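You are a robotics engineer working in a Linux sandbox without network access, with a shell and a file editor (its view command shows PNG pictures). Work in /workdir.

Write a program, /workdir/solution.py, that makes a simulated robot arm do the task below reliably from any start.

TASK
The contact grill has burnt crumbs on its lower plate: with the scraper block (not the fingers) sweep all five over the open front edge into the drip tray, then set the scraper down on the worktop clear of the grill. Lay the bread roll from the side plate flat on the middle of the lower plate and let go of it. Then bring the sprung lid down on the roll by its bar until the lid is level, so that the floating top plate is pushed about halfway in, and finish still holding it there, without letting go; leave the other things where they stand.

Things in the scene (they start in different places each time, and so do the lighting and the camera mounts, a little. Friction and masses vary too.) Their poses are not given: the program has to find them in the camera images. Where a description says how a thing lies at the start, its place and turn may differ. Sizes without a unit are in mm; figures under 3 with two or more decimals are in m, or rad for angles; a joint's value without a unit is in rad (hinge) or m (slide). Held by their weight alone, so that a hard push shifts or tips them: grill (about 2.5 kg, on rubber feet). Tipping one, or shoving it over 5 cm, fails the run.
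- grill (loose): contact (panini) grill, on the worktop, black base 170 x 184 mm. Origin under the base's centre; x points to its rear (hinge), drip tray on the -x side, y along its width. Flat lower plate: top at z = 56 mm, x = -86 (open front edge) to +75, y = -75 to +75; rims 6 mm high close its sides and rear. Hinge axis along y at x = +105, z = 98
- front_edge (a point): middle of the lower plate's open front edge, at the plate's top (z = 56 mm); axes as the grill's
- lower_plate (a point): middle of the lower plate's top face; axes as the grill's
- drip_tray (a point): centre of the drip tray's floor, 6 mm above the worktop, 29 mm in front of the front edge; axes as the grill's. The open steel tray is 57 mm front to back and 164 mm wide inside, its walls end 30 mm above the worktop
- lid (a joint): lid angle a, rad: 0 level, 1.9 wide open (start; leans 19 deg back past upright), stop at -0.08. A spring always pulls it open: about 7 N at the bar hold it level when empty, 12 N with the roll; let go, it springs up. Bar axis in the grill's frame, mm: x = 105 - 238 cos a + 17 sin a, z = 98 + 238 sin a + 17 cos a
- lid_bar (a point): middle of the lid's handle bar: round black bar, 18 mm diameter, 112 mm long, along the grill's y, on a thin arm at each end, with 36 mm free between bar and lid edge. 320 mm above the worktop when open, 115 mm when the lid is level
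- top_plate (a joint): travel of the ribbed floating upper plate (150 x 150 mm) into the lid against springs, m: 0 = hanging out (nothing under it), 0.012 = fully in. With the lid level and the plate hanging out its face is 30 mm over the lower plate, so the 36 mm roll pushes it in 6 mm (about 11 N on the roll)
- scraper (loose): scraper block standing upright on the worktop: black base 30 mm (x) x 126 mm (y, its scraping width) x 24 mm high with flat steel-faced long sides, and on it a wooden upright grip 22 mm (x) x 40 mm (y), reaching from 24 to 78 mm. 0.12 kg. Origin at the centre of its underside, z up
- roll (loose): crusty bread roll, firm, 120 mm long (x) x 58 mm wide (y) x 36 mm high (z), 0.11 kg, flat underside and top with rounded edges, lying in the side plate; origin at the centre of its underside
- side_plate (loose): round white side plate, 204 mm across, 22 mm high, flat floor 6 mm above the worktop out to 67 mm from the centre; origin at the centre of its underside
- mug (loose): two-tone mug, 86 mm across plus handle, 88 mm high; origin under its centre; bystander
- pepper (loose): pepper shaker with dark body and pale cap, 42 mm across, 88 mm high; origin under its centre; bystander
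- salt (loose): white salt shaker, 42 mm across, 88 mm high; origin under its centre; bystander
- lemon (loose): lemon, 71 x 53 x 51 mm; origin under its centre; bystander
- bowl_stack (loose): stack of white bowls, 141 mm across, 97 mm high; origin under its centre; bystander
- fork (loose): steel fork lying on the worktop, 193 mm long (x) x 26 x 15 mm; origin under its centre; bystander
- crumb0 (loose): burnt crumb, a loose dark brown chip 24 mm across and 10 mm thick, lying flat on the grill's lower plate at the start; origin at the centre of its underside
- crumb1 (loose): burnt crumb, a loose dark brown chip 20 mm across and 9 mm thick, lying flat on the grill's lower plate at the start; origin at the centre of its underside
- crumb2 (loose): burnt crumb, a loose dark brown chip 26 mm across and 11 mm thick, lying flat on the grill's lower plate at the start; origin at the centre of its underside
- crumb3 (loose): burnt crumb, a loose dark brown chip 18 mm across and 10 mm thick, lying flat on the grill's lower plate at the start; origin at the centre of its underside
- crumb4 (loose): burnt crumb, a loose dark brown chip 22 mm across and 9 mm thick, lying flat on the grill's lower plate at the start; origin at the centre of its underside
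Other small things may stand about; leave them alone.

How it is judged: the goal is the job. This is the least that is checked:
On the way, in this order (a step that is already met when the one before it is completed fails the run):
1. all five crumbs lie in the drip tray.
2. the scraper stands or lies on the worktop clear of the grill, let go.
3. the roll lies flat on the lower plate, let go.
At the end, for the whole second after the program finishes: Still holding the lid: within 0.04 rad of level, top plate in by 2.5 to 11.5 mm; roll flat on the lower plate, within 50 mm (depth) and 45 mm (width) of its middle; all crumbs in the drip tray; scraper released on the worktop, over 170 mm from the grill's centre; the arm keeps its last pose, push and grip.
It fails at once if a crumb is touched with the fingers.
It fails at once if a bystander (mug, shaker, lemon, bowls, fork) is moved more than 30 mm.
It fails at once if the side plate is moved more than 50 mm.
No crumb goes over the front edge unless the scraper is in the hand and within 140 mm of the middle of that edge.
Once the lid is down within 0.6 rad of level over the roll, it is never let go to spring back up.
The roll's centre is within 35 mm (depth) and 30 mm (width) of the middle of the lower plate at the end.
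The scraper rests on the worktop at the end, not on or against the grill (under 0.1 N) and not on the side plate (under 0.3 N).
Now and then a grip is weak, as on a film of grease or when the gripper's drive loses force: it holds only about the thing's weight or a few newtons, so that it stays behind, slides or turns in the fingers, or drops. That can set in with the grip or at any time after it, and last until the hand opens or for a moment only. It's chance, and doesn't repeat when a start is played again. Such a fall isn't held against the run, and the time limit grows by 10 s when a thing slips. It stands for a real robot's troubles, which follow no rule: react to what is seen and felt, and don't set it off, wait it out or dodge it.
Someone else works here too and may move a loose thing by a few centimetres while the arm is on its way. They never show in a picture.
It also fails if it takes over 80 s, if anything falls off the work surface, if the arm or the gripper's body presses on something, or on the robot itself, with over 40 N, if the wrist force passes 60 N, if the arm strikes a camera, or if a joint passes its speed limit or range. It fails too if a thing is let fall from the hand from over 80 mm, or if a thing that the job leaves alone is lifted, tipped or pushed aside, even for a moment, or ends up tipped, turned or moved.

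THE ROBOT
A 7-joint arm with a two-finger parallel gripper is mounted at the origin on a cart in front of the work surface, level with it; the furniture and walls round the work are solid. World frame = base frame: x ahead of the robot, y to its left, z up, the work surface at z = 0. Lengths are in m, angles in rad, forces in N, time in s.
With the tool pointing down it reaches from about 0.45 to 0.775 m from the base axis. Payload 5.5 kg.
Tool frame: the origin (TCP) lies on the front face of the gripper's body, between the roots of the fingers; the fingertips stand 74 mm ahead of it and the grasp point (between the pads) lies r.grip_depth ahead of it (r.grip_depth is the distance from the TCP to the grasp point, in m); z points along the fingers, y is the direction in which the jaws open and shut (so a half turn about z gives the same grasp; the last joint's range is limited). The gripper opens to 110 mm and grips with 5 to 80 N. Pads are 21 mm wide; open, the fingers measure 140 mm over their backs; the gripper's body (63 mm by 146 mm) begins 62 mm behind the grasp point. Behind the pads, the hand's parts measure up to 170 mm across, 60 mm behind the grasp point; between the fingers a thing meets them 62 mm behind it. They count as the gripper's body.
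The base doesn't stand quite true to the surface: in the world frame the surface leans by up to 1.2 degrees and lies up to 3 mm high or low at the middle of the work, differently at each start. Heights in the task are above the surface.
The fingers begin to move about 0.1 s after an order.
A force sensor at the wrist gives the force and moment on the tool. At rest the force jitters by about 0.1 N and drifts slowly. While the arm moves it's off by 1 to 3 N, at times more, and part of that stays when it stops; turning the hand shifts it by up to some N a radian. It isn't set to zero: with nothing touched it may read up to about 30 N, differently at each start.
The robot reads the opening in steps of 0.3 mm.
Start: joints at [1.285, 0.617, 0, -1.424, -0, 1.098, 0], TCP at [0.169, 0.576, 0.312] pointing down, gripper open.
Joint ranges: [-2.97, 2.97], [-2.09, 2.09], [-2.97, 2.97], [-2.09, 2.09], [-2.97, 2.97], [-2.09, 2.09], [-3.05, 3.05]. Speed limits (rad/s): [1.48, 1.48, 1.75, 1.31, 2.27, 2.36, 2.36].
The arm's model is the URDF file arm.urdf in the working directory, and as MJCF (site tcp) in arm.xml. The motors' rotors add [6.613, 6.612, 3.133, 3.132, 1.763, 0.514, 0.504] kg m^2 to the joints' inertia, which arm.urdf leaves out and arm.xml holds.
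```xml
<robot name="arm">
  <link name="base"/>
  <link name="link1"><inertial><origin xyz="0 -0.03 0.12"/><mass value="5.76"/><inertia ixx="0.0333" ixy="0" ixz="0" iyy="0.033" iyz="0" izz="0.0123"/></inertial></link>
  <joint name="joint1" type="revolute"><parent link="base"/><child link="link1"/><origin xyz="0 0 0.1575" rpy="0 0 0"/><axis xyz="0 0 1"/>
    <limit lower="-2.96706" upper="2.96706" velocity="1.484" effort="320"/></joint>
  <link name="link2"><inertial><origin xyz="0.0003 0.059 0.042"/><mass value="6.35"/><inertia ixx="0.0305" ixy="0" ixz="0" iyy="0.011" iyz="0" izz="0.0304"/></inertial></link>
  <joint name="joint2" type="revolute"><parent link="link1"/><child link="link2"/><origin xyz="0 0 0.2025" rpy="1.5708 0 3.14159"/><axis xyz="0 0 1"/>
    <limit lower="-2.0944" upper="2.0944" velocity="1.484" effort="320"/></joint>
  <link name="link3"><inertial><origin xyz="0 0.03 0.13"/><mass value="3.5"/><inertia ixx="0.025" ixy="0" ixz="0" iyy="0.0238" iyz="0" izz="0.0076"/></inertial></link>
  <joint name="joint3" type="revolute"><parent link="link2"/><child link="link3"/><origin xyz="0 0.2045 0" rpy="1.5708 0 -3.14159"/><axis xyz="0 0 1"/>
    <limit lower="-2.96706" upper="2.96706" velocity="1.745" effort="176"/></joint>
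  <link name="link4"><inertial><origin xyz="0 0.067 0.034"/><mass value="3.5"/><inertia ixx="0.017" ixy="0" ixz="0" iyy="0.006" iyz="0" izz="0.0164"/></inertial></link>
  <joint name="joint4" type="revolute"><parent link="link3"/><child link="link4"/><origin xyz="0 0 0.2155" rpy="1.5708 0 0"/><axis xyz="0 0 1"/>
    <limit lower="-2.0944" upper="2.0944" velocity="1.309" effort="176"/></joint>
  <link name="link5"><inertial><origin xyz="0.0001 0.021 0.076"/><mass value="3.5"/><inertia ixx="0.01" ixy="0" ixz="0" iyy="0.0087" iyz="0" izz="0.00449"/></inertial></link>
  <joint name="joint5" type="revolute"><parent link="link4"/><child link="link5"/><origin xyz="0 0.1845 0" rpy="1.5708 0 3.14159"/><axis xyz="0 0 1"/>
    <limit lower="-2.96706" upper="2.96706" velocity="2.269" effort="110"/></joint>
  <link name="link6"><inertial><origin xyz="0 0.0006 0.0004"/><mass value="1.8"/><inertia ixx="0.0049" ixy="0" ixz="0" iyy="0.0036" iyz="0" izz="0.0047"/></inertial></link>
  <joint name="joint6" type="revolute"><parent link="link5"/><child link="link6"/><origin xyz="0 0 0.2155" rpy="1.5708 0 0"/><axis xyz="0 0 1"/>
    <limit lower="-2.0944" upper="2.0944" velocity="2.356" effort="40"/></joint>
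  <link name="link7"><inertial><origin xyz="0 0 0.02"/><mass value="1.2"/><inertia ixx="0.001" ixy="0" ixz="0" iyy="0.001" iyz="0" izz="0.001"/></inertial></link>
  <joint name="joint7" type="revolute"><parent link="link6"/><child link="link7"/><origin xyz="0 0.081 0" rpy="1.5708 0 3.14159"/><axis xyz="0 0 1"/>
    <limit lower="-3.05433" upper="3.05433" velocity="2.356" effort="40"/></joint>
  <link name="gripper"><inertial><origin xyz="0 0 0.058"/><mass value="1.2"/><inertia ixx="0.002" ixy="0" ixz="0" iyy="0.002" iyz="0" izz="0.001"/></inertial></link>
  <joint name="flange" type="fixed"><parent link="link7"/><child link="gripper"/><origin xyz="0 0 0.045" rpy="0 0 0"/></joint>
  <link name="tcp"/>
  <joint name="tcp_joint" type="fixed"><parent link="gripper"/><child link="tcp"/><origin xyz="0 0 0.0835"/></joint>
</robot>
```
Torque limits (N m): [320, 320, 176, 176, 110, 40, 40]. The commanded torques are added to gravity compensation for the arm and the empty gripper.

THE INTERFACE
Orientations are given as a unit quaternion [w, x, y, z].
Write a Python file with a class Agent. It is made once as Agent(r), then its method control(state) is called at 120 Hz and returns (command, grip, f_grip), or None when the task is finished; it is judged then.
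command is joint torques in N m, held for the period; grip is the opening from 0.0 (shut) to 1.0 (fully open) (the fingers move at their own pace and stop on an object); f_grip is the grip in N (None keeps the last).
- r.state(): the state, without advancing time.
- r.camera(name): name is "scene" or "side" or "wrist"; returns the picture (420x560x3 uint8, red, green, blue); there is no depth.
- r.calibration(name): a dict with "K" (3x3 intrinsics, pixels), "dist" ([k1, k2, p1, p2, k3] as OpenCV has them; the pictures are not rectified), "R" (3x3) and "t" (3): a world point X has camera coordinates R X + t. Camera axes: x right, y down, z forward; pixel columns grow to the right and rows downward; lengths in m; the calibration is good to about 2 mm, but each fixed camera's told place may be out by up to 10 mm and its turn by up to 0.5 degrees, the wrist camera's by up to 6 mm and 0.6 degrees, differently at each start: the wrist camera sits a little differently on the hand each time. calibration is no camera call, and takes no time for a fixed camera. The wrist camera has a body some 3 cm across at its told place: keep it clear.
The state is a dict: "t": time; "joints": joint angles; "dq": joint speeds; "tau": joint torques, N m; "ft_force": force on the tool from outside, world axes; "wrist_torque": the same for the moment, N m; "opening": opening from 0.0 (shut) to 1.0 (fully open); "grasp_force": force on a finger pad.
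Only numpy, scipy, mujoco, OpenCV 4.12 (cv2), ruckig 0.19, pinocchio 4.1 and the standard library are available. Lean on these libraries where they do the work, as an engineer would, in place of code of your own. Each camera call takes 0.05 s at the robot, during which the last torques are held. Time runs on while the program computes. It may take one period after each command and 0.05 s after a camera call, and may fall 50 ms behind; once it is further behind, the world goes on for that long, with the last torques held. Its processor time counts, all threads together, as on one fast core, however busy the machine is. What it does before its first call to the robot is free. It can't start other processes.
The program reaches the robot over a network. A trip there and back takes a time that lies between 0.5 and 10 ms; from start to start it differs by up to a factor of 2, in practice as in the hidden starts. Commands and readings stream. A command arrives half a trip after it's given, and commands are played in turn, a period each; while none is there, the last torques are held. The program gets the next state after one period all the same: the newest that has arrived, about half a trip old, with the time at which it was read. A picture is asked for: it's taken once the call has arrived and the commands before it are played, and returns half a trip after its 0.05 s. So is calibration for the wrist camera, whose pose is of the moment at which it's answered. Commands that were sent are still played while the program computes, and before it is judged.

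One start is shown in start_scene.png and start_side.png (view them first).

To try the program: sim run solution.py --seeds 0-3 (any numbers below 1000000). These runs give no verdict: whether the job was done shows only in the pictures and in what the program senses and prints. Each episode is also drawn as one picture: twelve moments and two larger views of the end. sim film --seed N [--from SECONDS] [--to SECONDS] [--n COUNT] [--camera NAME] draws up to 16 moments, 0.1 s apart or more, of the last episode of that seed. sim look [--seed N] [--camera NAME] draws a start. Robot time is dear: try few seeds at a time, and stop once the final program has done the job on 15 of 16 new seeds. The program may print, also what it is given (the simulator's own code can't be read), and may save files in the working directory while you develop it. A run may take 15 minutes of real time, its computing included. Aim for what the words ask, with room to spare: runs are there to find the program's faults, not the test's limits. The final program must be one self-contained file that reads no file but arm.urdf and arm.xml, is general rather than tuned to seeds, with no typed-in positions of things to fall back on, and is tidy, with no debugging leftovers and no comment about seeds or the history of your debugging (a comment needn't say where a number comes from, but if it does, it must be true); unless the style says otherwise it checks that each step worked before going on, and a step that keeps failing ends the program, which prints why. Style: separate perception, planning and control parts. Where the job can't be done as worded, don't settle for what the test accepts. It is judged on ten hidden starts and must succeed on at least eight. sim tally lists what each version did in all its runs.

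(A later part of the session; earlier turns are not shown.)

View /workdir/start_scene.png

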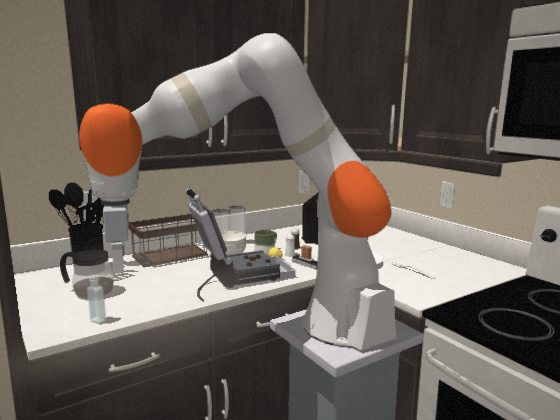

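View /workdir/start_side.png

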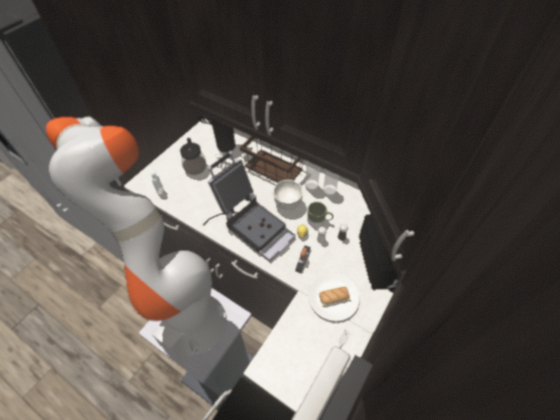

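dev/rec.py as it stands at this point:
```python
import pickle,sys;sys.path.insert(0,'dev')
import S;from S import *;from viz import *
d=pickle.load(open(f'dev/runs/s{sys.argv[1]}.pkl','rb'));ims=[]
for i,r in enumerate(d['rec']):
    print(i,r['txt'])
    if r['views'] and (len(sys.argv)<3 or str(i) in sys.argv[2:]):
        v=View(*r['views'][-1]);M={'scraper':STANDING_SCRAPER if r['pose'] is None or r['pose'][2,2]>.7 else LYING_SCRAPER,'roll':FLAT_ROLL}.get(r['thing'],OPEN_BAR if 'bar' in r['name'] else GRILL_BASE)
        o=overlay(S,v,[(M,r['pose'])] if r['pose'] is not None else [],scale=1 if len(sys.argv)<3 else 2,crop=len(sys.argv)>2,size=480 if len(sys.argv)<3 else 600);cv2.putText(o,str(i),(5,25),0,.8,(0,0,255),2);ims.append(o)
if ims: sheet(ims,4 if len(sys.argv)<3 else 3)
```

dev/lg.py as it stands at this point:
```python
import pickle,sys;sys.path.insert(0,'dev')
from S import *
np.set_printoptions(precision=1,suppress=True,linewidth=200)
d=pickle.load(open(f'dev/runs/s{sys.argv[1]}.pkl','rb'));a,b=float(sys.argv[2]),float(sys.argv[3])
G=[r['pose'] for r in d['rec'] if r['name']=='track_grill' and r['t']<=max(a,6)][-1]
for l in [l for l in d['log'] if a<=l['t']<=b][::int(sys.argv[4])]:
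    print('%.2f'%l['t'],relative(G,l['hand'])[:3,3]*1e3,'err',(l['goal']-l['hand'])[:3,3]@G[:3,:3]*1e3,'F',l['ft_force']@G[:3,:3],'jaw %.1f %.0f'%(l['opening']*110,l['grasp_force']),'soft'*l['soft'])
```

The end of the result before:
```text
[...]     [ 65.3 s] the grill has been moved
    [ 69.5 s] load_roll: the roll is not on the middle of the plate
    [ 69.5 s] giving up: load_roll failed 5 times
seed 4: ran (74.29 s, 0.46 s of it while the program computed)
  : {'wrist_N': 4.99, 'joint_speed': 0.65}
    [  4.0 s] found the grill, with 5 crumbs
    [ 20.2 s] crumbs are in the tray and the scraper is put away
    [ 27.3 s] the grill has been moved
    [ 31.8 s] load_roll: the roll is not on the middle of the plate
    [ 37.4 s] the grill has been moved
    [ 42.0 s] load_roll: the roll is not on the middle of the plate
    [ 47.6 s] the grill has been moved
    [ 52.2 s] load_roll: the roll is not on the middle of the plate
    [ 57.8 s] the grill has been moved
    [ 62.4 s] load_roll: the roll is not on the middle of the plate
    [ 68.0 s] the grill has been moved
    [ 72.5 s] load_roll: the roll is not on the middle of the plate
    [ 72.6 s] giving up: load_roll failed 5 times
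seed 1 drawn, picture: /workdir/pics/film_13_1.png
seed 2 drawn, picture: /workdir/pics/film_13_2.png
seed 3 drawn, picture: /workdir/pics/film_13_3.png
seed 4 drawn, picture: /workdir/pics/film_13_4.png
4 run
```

```bash
cd /workdir; python dev/rec.py 1 x | head -28;python dev/rec.py 4 x | head -22; python dev/lg.py 1 22.6 24 8; python dev/lg.py 2 8 10 12; python dev/rec.py 3 18 19 20 | head -22
```

View /workdir/dev/m.png

```text
0   0.1 spot_grill  sup 1.00/0.20 [527.9  34.7  -0.3] [98.2 -0.  -0. ] cpu 0.17 
1   0.1 spot_thing scraper sup 1.00/0.35 [ 451.6 -168.4   -0.1] [68.3 -0.   0. ] cpu 0.03 
2   0.1 spot_thing roll sup 1.00/0.41 [ 356.8 -412.2    5.9] [146.  -0.   0.] cpu 0.02 
3   4.6 calibrate_mount  sup 1.00/1.00 [ -69.9  -14.6 -125.4] [-89.9   0.1 -15.4] cpu 0.03 [ 4.  -1.4 -0.6]
4   4.6 track_grill  sup 1.00/0.10 [533.7  49.9  -0.4] [97.3 -0.3  0.1] cpu 0.09 
5   5.5 spot_thing scraper sup 1.00/0.20 [ 457.1 -157.1   -1.4] [68.8 -0.   0.4] cpu 0.11 
6   6.3 track_thing scraper sup 1.00/0.14 [ 456.8 -157.2   -1.5] [69.   0.5  1. ] cpu 0.05 d=[-0.1  0.2 -0.1] 0.014
7   7.2 track_thing scraper sup 1.00/0.09 [ 456.6 -157.4   -0.5] [69.1  0.7  1.1] cpu 0.04 d=[-0.3  0.1  1. ] 0.004
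8   8.2 track_thing scraper sup 1.00/0.07 [ 456.7 -157.5   19.7] [69.1  0.7  1.1] cpu 0.04 d=[-0.  -0.   0.2] 0.004
9   9.8 track_thing scraper sup 0.91/0.15 [537.8  81.  123.4] [97.4  1.3 -7.5] cpu 0.05 d=[-0.2  0.1  0.2] 0.010
10   9.8 track_grill  sup 0.97/0.10 [533.8  49.9  -0.3] [97.7 -0.1  0.1] cpu 0.08 
11  14.4 track_thing scraper sup 1.00/0.08 [541.3  -0.2  67.7] [97.5 -0.4  0.1] cpu 0.05 d=[0.  0.1 0.1] 0.004
12  17.7 track_thing scraper sup 1.00/0.11 [ 451.2 -162.9   -0.6] [68.7  0.5  0.9] cpu 0.04 d=[ 0.2 -0.   0.9] 0.018
13  19.1 track_grill  sup 1.00/0.16 [533.8  49.7  -0.1] [97.3 -0.1  0.1] cpu 0.06 
14  20.8 spot_thing roll sup 1.00/0.22 [ 356.9 -405.8    7.2] [145.6   0.   -0.1] cpu 0.05 
15  21.5 track_thing roll sup 1.00/0.16 [ 356.4 -405.6    7.3] [145.6  -0.2  -0.1] cpu 0.02 d=[0.5 0.1 0.1] 0.004
16  22.5 track_thing roll sup 1.00/0.17 [ 356.2 -405.4    8.4] [145.4  -1.1  -0. ] cpu 0.04 d=[ 0.3 -0.   1.1] 0.017
17  23.4 track_thing roll sup 1.00/0.20 [ 356.  -405.6   27.6] [145.2  -1.2  -0. ] cpu 0.05 d=[ 0.   0.2 -0.9] 0.007
18  25.5 spot_thing roll sup 1.00/0.19 [ 355.6 -405.4    7.6] [143.9   0.1  -0.1] cpu 0.04 
19  26.2 track_thing roll sup 1.00/0.17 [ 355.2 -405.4    7.3] [143.8  -0.2  -0.1] cpu 0.03 d=[ 0.3  0.2 -0.3] 0.005
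20  27.2 track_thing roll sup 1.00/0.18 [ 355.1 -405.2    8.4] [143.7  -1.   -0. ] cpu 0.05 d=[ 0.2 -0.   1.1] 0.016
21  28.1 track_thing roll sup 1.00/0.19 [ 354.8 -405.5   28.9] [143.2  -1.   -0. ] cpu 0.05 d=[0.  0.4 0.4] 0.010
22  31.2 track_thing roll sup 1.00/0.17 [539.8  24.5 124.1] [ 6.7 -7.7 -0.7] cpu 0.04 d=[0.2 0.3 1.1] 0.012
23  31.2 track_grill  sup 0.87/0.24 [540.2   3.4  -0.2] [97.9 -0.1  0.1] cpu 0.07 
24  35.5 track_grill  sup 1.00/0.12 [533.7  49.   -0.1] [97.3 -0.1  0.1] cpu 0.09 
25  35.5 spot_thing roll sup 0.99/0.46 [540.5  -0.7  55.4] [ 7.9 -0.1  0. ] cpu 0.03 
26  36.3 spot_thing roll sup 0.99/0.17 [540.4  -1.9  56.8] [ 7.7 -0.1  0. ] cpu 0.05 
27  38.3 track_thing roll sup 0.98/0.18 [540.5  -1.6  56. ] [ 7.9 -0.2 -0. ] cpu 0.04 d=[ 0.1  0.2 -0.8] 0.003
0   0.1 spot_grill  sup 1.00/0.10 [453.8 205.8  -0.1] [79.2  0.   0. ] cpu 0.18 
1   0.1 spot_thing scraper sup 1.00/0.33 [ 565.4 -282.2   -0. ] [82.2 -0.   0. ] cpu 0.03 
2   0.1 spot_thing roll sup 1.00/0.39 [ 322.5 -387.9    5.9] [1.5 0.  0. ] cpu 0.02 
3   4.0 calibrate_mount  sup 0.93/1.00 [ -66.4  -10.5 -130.9] [-89.9   0.1 -15.4] cpu 0.02 [-0.1  3.5 -5. ]
4   4.0 track_grill  sup 1.00/0.07 [465.5 212.4   2.1] [79.1  0.  -0. ] cpu 0.09 
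5   5.4 spot_thing scraper sup 0.95/0.32 [ 575.1 -280.     0.3] [82.1 -0.2  0.4] cpu 0.11 
6   6.2 track_thing scraper sup 0.99/0.15 [ 574.6 -279.9    0.7] [82.2  0.2  0.8] cpu 0.05 d=[0.  0.5 0.4] 0.011
7   7.2 track_thing scraper sup 0.99/0.14 [ 574.6 -280.3    1.2] [82.3  0.7  1. ] cpu 0.04 d=[-0.3 -0.   0.5] 0.010
8   8.3 track_thing scraper sup 0.93/0.24 [ 579.3 -280.3   21.7] [81.1  0.1 -8.9] cpu 0.04 d=[-0.   4.1  0.5] 0.025
9  10.4 track_thing scraper sup 0.88/0.26 [466.  244.8 124.9] [77.8  0.3  0.3] cpu 0.06 d=[-0.   4.  -0.2] 0.024
10  10.4 track_grill  sup 1.00/0.07 [465.5 212.1   1.9] [79.3  0.1  0.1] cpu 0.09 
11  14.8 track_thing scraper sup 0.98/0.11 [453.3 162.5  76.2] [78.8 -0.3 -0. ] cpu 0.04 d=[-0.8  0.7  3.7] 0.006
12  18.2 track_thing scraper sup 0.99/0.17 [ 576.3 -279.9    0.8] [82.   0.5  0.7] cpu 0.04 d=[ 0.3 -1.2  0.5] 0.015
13  20.2 track_grill  sup 0.80/0.33 [466.3 211.4   8.7] [79.3  0.1 -0. ] cpu 0.06 
14  22.2 spot_thing roll sup 0.99/0.28 [ 324.5 -388.7    9.1] [ 3.8 -0.2  0. ] cpu 0.03 
15  23.0 track_thing roll sup 1.00/0.09 [ 324.2 -388.6   10.1] [3.7 0.1 0. ] cpu 0.02 d=[-0.3  0.1  1. ] 0.006
16  23.9 track_thing roll sup 1.00/0.08 [ 324.  -388.5   12. ] [ 3.8 -0.  -0. ] cpu 0.05 d=[-0.2  0.1  1.9] 0.003
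17  24.8 track_thing roll sup 1.00/0.09 [ 324.1 -388.8   32.3] [ 3.5 -0.2 -0. ] cpu 0.04 d=[ 0.1 -0.2  0.2] 0.006
18  27.3 track_thing roll sup 1.00/0.33 [461.9 186.4 133.7] [169.3   0.7   0.1] cpu 0.04 d=[-0.4  0.1  2. ] 0.012
19  27.3 track_grill  sup 0.88/0.22 [456.7 168.3   8.8] [79.7  0.1  0. ] cpu 0.08 
20  31.8 track_grill  sup 0.81/0.30 [463.9 210.6   8.7] [79.2  0.1 -0. ] cpu 0.07 
21  31.8 spot_thing roll sup 0.97/0.41 [455.4 164.3  61.9] [169.6   0.   -0. ] cpu 0.03 
22.60 [-429.1  233.7   29. ] err [ 0.1  0.  -0. ] F [-5.  -1.  -2.5] jaw 88.0 0 soft
22.67 [-429.1  233.8   29. ] err [ 0.  0. -0.] F [-5.1 -0.9 -2.8] jaw 88.0 0 soft
22.73 [-429.1  233.8   29. ] err [ 0. -0. -0.] F [-5.2 -0.8 -2.7] jaw 81.1 0 soft
22.80 [-429.1  233.8   29. ] err [ 0.  0. -0.] F [-5.1 -0.8 -2.6] jaw 59.1 0 soft
22.87 [-429.   233.8   29.1] err [-0.   0.  -0.1] F [-5.1 -1.2 -2.8] jaw 57.7 30 soft
22.93 [-429.   233.8   29.1] err [0. 0. 0.] F [-5.1 -1.1 -4.2] jaw 57.7 30 
23.00 [-429.   233.8   30.1] err [-0.1 -0.1  0.5] F [-4.8 -1.2 -6. ] jaw 57.7 30 
23.07 [-428.9  233.9   34.6] err [-0.1 -0.1  1.3] F [-5.3 -1.1 -6.1] jaw 57.7 15 
23.13 [-429.   233.9   41.4] err [-0.1 -0.1  1.4] F [-5.   0.  -5.3] jaw 57.7 14 
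23.20 [-429.   233.9   46.9] err [-0.  -0.1  0.9] F [-5.2 -1.9 -1.9] jaw 57.7 14 
23.27 [-428.9  233.9   48.9] err [-0.1 -0.1  0.1] F [-4.9 -0.8 -3.4] jaw 57.7 14 
23.33 [-428.9  233.8   49.1] err [-0.1 -0.  -0.1] F [-5.1 -0.8 -4. ] jaw 57.7 14 
23.45 [-429.   233.8   49.1] err [-0.  -0.  -0.1] F [-5.1 -0.9 -4.2] jaw 57.7 14 
23.52 [-429.   233.8   49.7] err [-0.   0.   0.2] F [-5.5 -1.2 -6.2] jaw 57.7 14 
23.58 [-429.   233.8   53.4] err [-0.  -0.   1.1] F [-5.4  0.4 -7.2] jaw 57.7 14 
23.65 [-428.9  233.8   63.1] err [-0.  -0.   2.4] F [-5.   1.2 -7.5] jaw 57.4 14 
23.72 [-429.   233.8   77.6] err [0.1 0.  3.1] F [-5.   1.6 -0.5] jaw 22.0 0 
23.78 [-429.1  233.7   85.8] err [ 0.  0. -0.] F [-5.2 -0.6  3.6] jaw 5.4 0 
23.85 [-429.1  233.7   86.8] err [ 0.  0. -1.] F [-5.5 -1.  -1.8] jaw 1.4 0 
23.92 [-429.1  233.7   86.4] err [ 0.   0.  -0.6] F [-5.4 -0.8 -2.9] jaw 0.6 0 
23.98 [-429.2  233.7   86.1] err [ 0.1  0.1 -0.2] F [-4.9 -1.2 -2.9] jaw 14.6 0 
8.05 [-204.8  -41.7   67.3] err [ 0.  -0.1 -0.1] F [ -2.3   1.  -11.1] jaw 39.7 50 
8.15 [-204.7  -41.6   68.4] err [-0.  -0.1  0.4] F [ -3.1   0.4 -13.3] jaw 39.7 28 
8.25 [-204.8  -41.8   76.6] err [0.  0.  1.6] F [-2.   1.4 -6.3] jaw 39.7 50 
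8.35 [-204.8  -41.8   77.5] err [-0.  -0.  -0.5] F [ -2.    1.1 -10.4] jaw 39.4 80 
8.45 [-204.7  -41.7   74.6] err [-0.  -0.  -0.5] F [ -3.1   0.3 -11.7] jaw 39.4 80 
8.55 [-204.7  -41.7   72.3] err [-0.  0.  0.] F [ -2.1   0.9 -11.8] jaw 39.4 80 
8.65 [-204.7  -41.8   72.1] err [-0.   0.   0.1] F [ -2.5   0.9 -11. ] jaw 39.4 80 
8.75 [-204.8  -41.7   72.2] err [0.  0.  0.1] F [ -2.3   0.9 -11.1] jaw 39.4 80 
8.85 [-204.8  -41.7   71.6] err [ 0.  -0.  -0.1] F [ -2.5   1.3 -10.7] jaw 39.4 80 
8.95 [-204.8  -41.7   70.3] err [ 0.  -0.  -0.2] F [ -2.4   1.3 -11.2] jaw 39.4 80 
9.05 [-204.7  -41.7   68.9] err [ 0.   0.  -0.2] F [ -2.6   1.  -10.8] jaw 39.4 80 
9.15 [-204.7  -41.7   67.5] err [ 0.   0.  -0.2] F [ -2.8   0.7 -11.1] jaw 39.4 80 
9.25 [-204.8  -41.7   66.1] err [ 0.  -0.  -0.2] F [ -2.    0.9 -11.1] jaw 39.4 80 
9.35 [-204.7  -41.7   64.7] err [ 0.  -0.  -0.2] F [ -2.1   0.5 -10.5] jaw 39.4 80 
9.45 [-204.7  -41.7   63.3] err [-0.   0.  -0.2] F [ -2.1   0.8 -10.9] jaw 39.4 80 
9.55 [-204.7  -41.7   61.9] err [-0.   0.  -0.2] F [ -2.3   0.7 -11.3] jaw 39.4 80 
9.65 [-204.7  -41.7   60.5] err [ 0.  -0.  -0.2] F [ -2.8   0.6 -10.7] jaw 39.4 80 
9.75 [-204.7  -41.7   59.1] err [-0.  -0.  -0.1] F [ -2.5   0.8 -11.4] jaw 39.4 80 
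9.85 [-204.7  -41.7   57.7] err [-0.  -0.  -0.2] F [ -2.1   0.8 -11. ] jaw 39.4 80 
9.95 [-204.7  -41.7   56.3] err [-0.   0.  -0.2] F [ -2.5   1.1 -11.2] jaw 39.4 80 
0   0.1 spot_grill  sup 0.90/0.33 [451.  193.8  -0. ] [99.1 -0.  -0.1] cpu 0.20 
1   0.1 spot_thing scraper sup 1.00/0.30 [ 453.  -115.7   -0. ] [114.5  -0.    0. ] cpu 0.03 
2   0.1 spot_thing roll sup 1.00/0.44 [ 463.7 -319.8    5.9] [158.9  -0.    0. ] cpu 0.02 
3   4.0 calibrate_mount  sup 1.00/1.00 [ -67.4  -10.3 -123.8] [-90.    0.1 -15.4] cpu 0.02 [-0.3  0.6  1.6]
4   4.0 track_grill  sup 0.99/0.14 [454.1 208.8  -0.7] [97.9 -0.6 -0.1] cpu 0.08 
5   5.1 spot_thing scraper sup 1.00/0.27 [439.1 -83.9  -3.5] [114.8  -0.2  -0.3] cpu 0.10 
6   5.9 track_thing scraper sup 1.00/0.08 [439.5 -83.7  -4.6] [114.6   0.3  -1.1] cpu 0.05 d=[ 0.  -0.4 -1.1] 0.017
7   6.8 track_thing scraper sup 1.00/0.05 [439.5 -84.1  -3.5] [114.5   0.3  -1.2] cpu 0.04 d=[-0.3  0.1  1.1] 0.003
8   7.8 track_thing scraper sup 1.00/0.06 [439.7 -84.   16.3] [114.6   0.6  -1.1] cpu 0.05 d=[ 0.  -0.2 -0.3] 0.004
9   9.6 track_thing scraper sup 0.95/0.10 [446.9 238.9 122.4] [97.8 -0.5 -0.2] cpu 0.04 d=[-0.  -0.1 -0.2] 0.001
10   9.6 track_grill  sup 0.98/0.12 [453.8 209.1  -1.2] [97.5 -0.5 -0.2] cpu 0.06 
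11  14.2 track_thing scraper sup 1.00/0.07 [458.2 157.5  68.3] [97.9 -0.6 -0.4] cpu 0.05 d=[-0.4 -0.2  1.2] 0.004
12  17.6 track_thing scraper sup 1.00/0.08 [439.8 -83.4  -3.5] [114.8   0.4  -1. ] cpu 0.03 d=[ 0.2 -0.9  0. ] 0.019
13  19.2 track_grill  sup 1.00/0.13 [454.1 208.6   0.4] [97.8 -0.2 -0.1] cpu 0.08 
14  20.8 spot_thing roll sup 1.00/0.19 [ 459. -315.    3.] [158.9   0.1  -0.1] cpu 0.04 
15  21.6 track_thing roll sup 1.00/0.08 [ 459.  -314.9    2. ] [159.    0.7  -0.1] cpu 0.03 d=[-0.  -0.1 -1. ] 0.011
16  22.6 track_thing roll sup 1.00/0.07 [ 459.  -314.7    2.6] [158.9   1.2  -0.1] cpu 0.05 d=[ 0.  -0.2  0.6] 0.008
17  23.5 track_thing roll sup 1.00/0.10 [ 458.9 -315.    22.6] [158.6   1.2  -0.1] cpu 0.04 d=[-0.   0.1 -0. ] 0.006
18  26.4 track_thing roll sup 1.00/0.30 [457.7 182.7 124.9] [ 7.5 -0.8  0.3] cpu 0.04 d=[ 0.3 -0.1  1.6] 0.014
19  26.4 track_grill  sup 0.88/0.19 [459.3 163.8   0.2] [97.5 -0.2 -0.1] cpu 0.07 
20  30.5 track_grill  sup 1.00/0.25 [454.3 207.5   0.4] [97.5 -0.2 -0.1] cpu 0.08 
21  30.5 spot_thing roll sup 0.99/0.35 [460.1 160.1  55.2] [ 8.2 -0.   0. ] cpu 0.02
```

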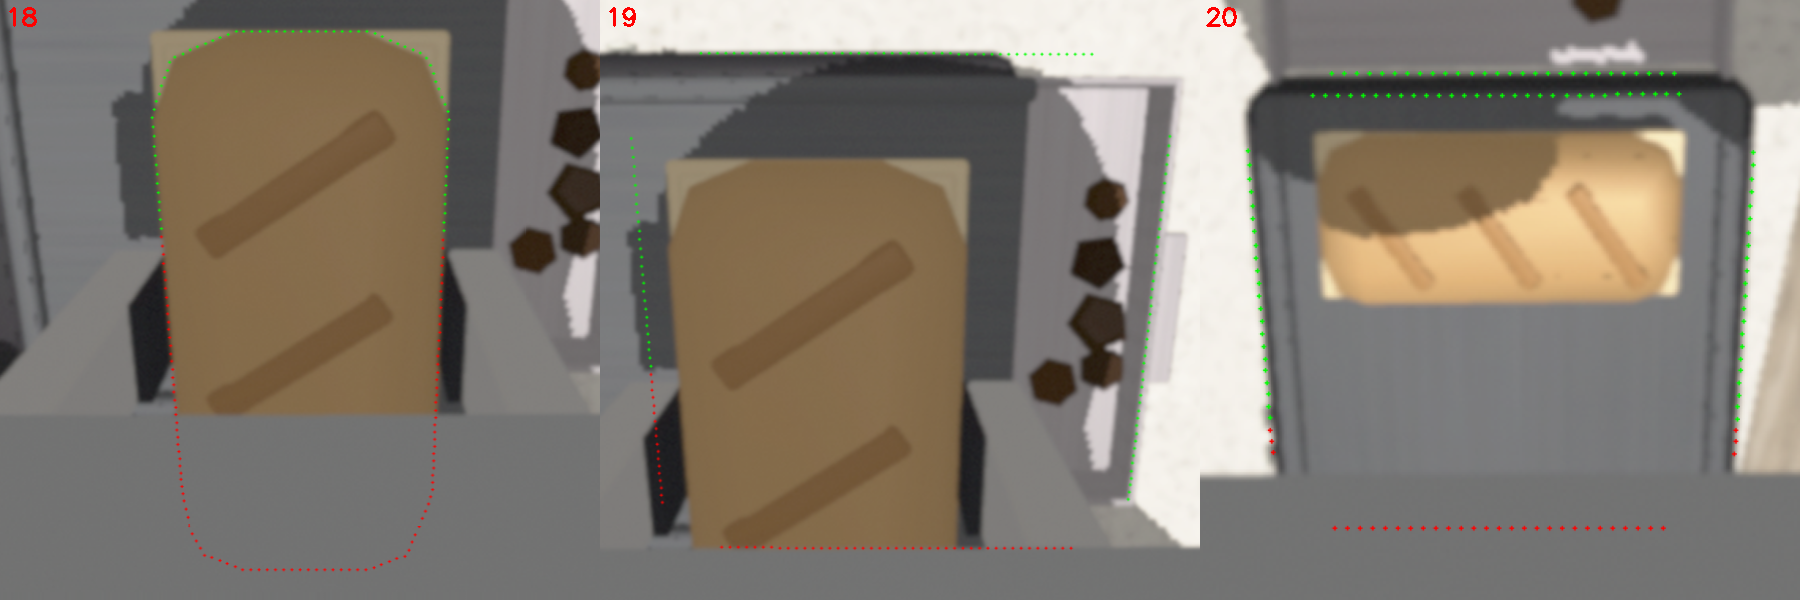

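```bash
cd /workdir; python dev/lg.py 4 7.2 8.4 12; python dev/lg.py 4 11 15 18; python dev/rec.py 4 4 7 8 9 11 13 >/dev/null; sim film --seed 4 --from 5 --to 9.5 --n 6 --camera side
```

View /workdir/dev/m.png

```text
7.24 [-462.6 -201.1   50.5] err [ 0. -0.  0.] F [-0.7  6.5 -2.2] jaw 92.0 0 
7.34 [-462.6 -201.1   50.6] err [ 0. -0. -0.] F [-0.5  6.4 -2.2] jaw 92.0 0 soft
7.44 [-462.5 -201.1   50.6] err [ 0. -0. -0.] F [-0.7  6.5 -2.4] jaw 80.6 0 soft
7.54 [-462.5 -201.1   50.6] err [-0.   0.  -0.1] F [-0.6  6.4 -2.2] jaw 43.4 0 soft
7.64 [-462.6 -200.9   50.9] err [ 0.  -0.2 -0.4] F [-0.5  6.5 -2.6] jaw 40.9 48 soft
7.74 [-462.6 -200.9   51.1] err [-0.  -0.   0.1] F [-0.7  5.9 -4.1] jaw 40.9 48 
7.84 [-462.5 -200.7   54.1] err [-0.  -0.2  0.9] F [-0.7  5.9 -4.7] jaw 40.9 48 
7.94 [-462.5 -200.7   61.4] err [-0.  -0.2  1.2] F [ 1.1  7.2 -4. ] jaw 40.9 48 
8.04 [-462.6 -200.8   68.4] err [-0.  -0.1  0.7] F [-0.9  7.3 -2.1] jaw 40.9 48 
8.14 [-462.6 -200.9   70.9] err [ 0. -0.  0.] F [-1.2  6.9 -3. ] jaw 40.9 48 
8.24 [-462.6 -200.8   71. ] err [-0.  -0.1 -0. ] F [-0.6  6.5 -3.8] jaw 40.9 48 
8.39 [-462.6 -200.9   71.3] err [-0.  -0.   0.2] F [-0.7  7.  -5.3] jaw 40.9 48 
11.00 [ 51.8   1.6 148.2] err [-0.1  0.  -2.5] F [ 1.3  6.  -1.8] jaw 40.9 48 
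11.15 [ 51.7   1.6 122.1] err [ 0.1 -0.  -1.4] F [-0.8  5.8 -6.5] jaw 40.9 48 
11.30 [ 51.7   1.6 116.7] err [0.  0.  0.2] F [-0.7  6.5 -3.6] jaw 40.9 48 
11.45 [ 51.7   1.6 116.9] err [-0.  0. -0.] F [-0.4  6.5 -3.2] jaw 40.9 48 
11.60 [ 51.8   1.6 115.6] err [-0.   0.  -0.2] F [-0.6  6.7 -3.9] jaw 40.9 48 
11.75 [ 51.7   1.6 113.4] err [ 0.   0.  -0.2] F [-0.3  6.2 -3.8] jaw 40.9 48 
11.90 [ 51.7   1.6 111.3] err [ 0.  -0.  -0.2] F [-1.2  6.7 -3.2] jaw 40.9 48 
12.05 [ 52.    1.4 110.6] err [-0.2  0.2 -0.1] F [-1.1  6.4 -1.7] jaw 40.9 48 
12.20 [ 51.4   1.4 110.5] err [-0.3  0.1 -0.1] F [0.9 6.4 0.2] jaw 40.9 48 soft
12.35 [ 46.3   1.5 110.5] err [-0.9  0.1 -0. ] F [1.  5.6 1.4] jaw 40.9 47 soft
12.50 [ 36.1   1.6 110.5] err [-1.   0.  -0.1] F [-0.6  7.   1. ] jaw 40.9 47 soft
12.65 [ 25.6   1.7 110.6] err [-0.9 -0.  -0.2] F [1.1 5.7 0.9] jaw 40.9 47 soft
12.80 [ 15.    1.7 110.7] err [-0.9 -0.1 -0.3] F [0.3 6.2 0.1] jaw 40.9 47 soft
12.95 [  4.5   1.8 110.7] err [-0.8 -0.1 -0.3] F [0.  6.7 0.7] jaw 40.9 47 soft
13.10 [ -6.    1.8 110.7] err [-0.8 -0.1 -0.4] F [1.2 6.6 0.8] jaw 40.9 47 soft
13.25 [-16.5   1.9 110.8] err [-0.8 -0.1 -0.4] F [0.9 6.8 0.3] jaw 40.9 47 soft
13.40 [-27.    1.9 110.8] err [-0.8 -0.1 -0.5] F [1.1 7.3 0.7] jaw 40.9 47 soft
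13.55 [-37.5   1.9 110.9] err [-0.8 -0.1 -0.6] F [0.3 6.3 0.9] jaw 40.9 47 soft
13.70 [-48.    2.  110.9] err [-0.8 -0.1 -0.6] F [1.1 6.9 0.8] jaw 40.9 47 soft
13.85 [-58.5   2.  111. ] err [-0.8 -0.1 -0.7] F [0.  6.2 0.4] jaw 40.9 47 soft
14.00 [-68.9   2.2 111. ] err [-0.6 -0.2 -0.7] F [-0.2  6.8 -3. ] jaw 40.6 48 soft
14.15 [-75.7   2.5 110.5] err [ 0.2 -0.5 -0.2] F [-0.6  6.2 -3.5] jaw 40.0 49 soft
14.30 [-76.5   2.3 110.1] err [-0.  0.  0.] F [-0.6  6.7 -3.9] jaw 39.7 49 
14.45 [-71.1   2.3 112.7] err [ 1.2 -0.   0.6] F [-4.1  5.8 -3. ] jaw 39.7 49 
14.60 [-54.7   2.2 120.4] err [ 1.1 -0.   0.5] F [ 0.4  7.  -2.3] jaw 39.7 49 
14.75 [-50.7   2.3 122.2] err [-0.2 -0.  -0.1] F [-0.6  6.4 -3.6] jaw 39.7 49 
14.95 [-50.9   2.3 123. ] err [-0.  -0.   0.3] F [-0.6  6.8 -5.5] jaw 39.7 49 
picture: /workdir/pics/part_1_4.png
```

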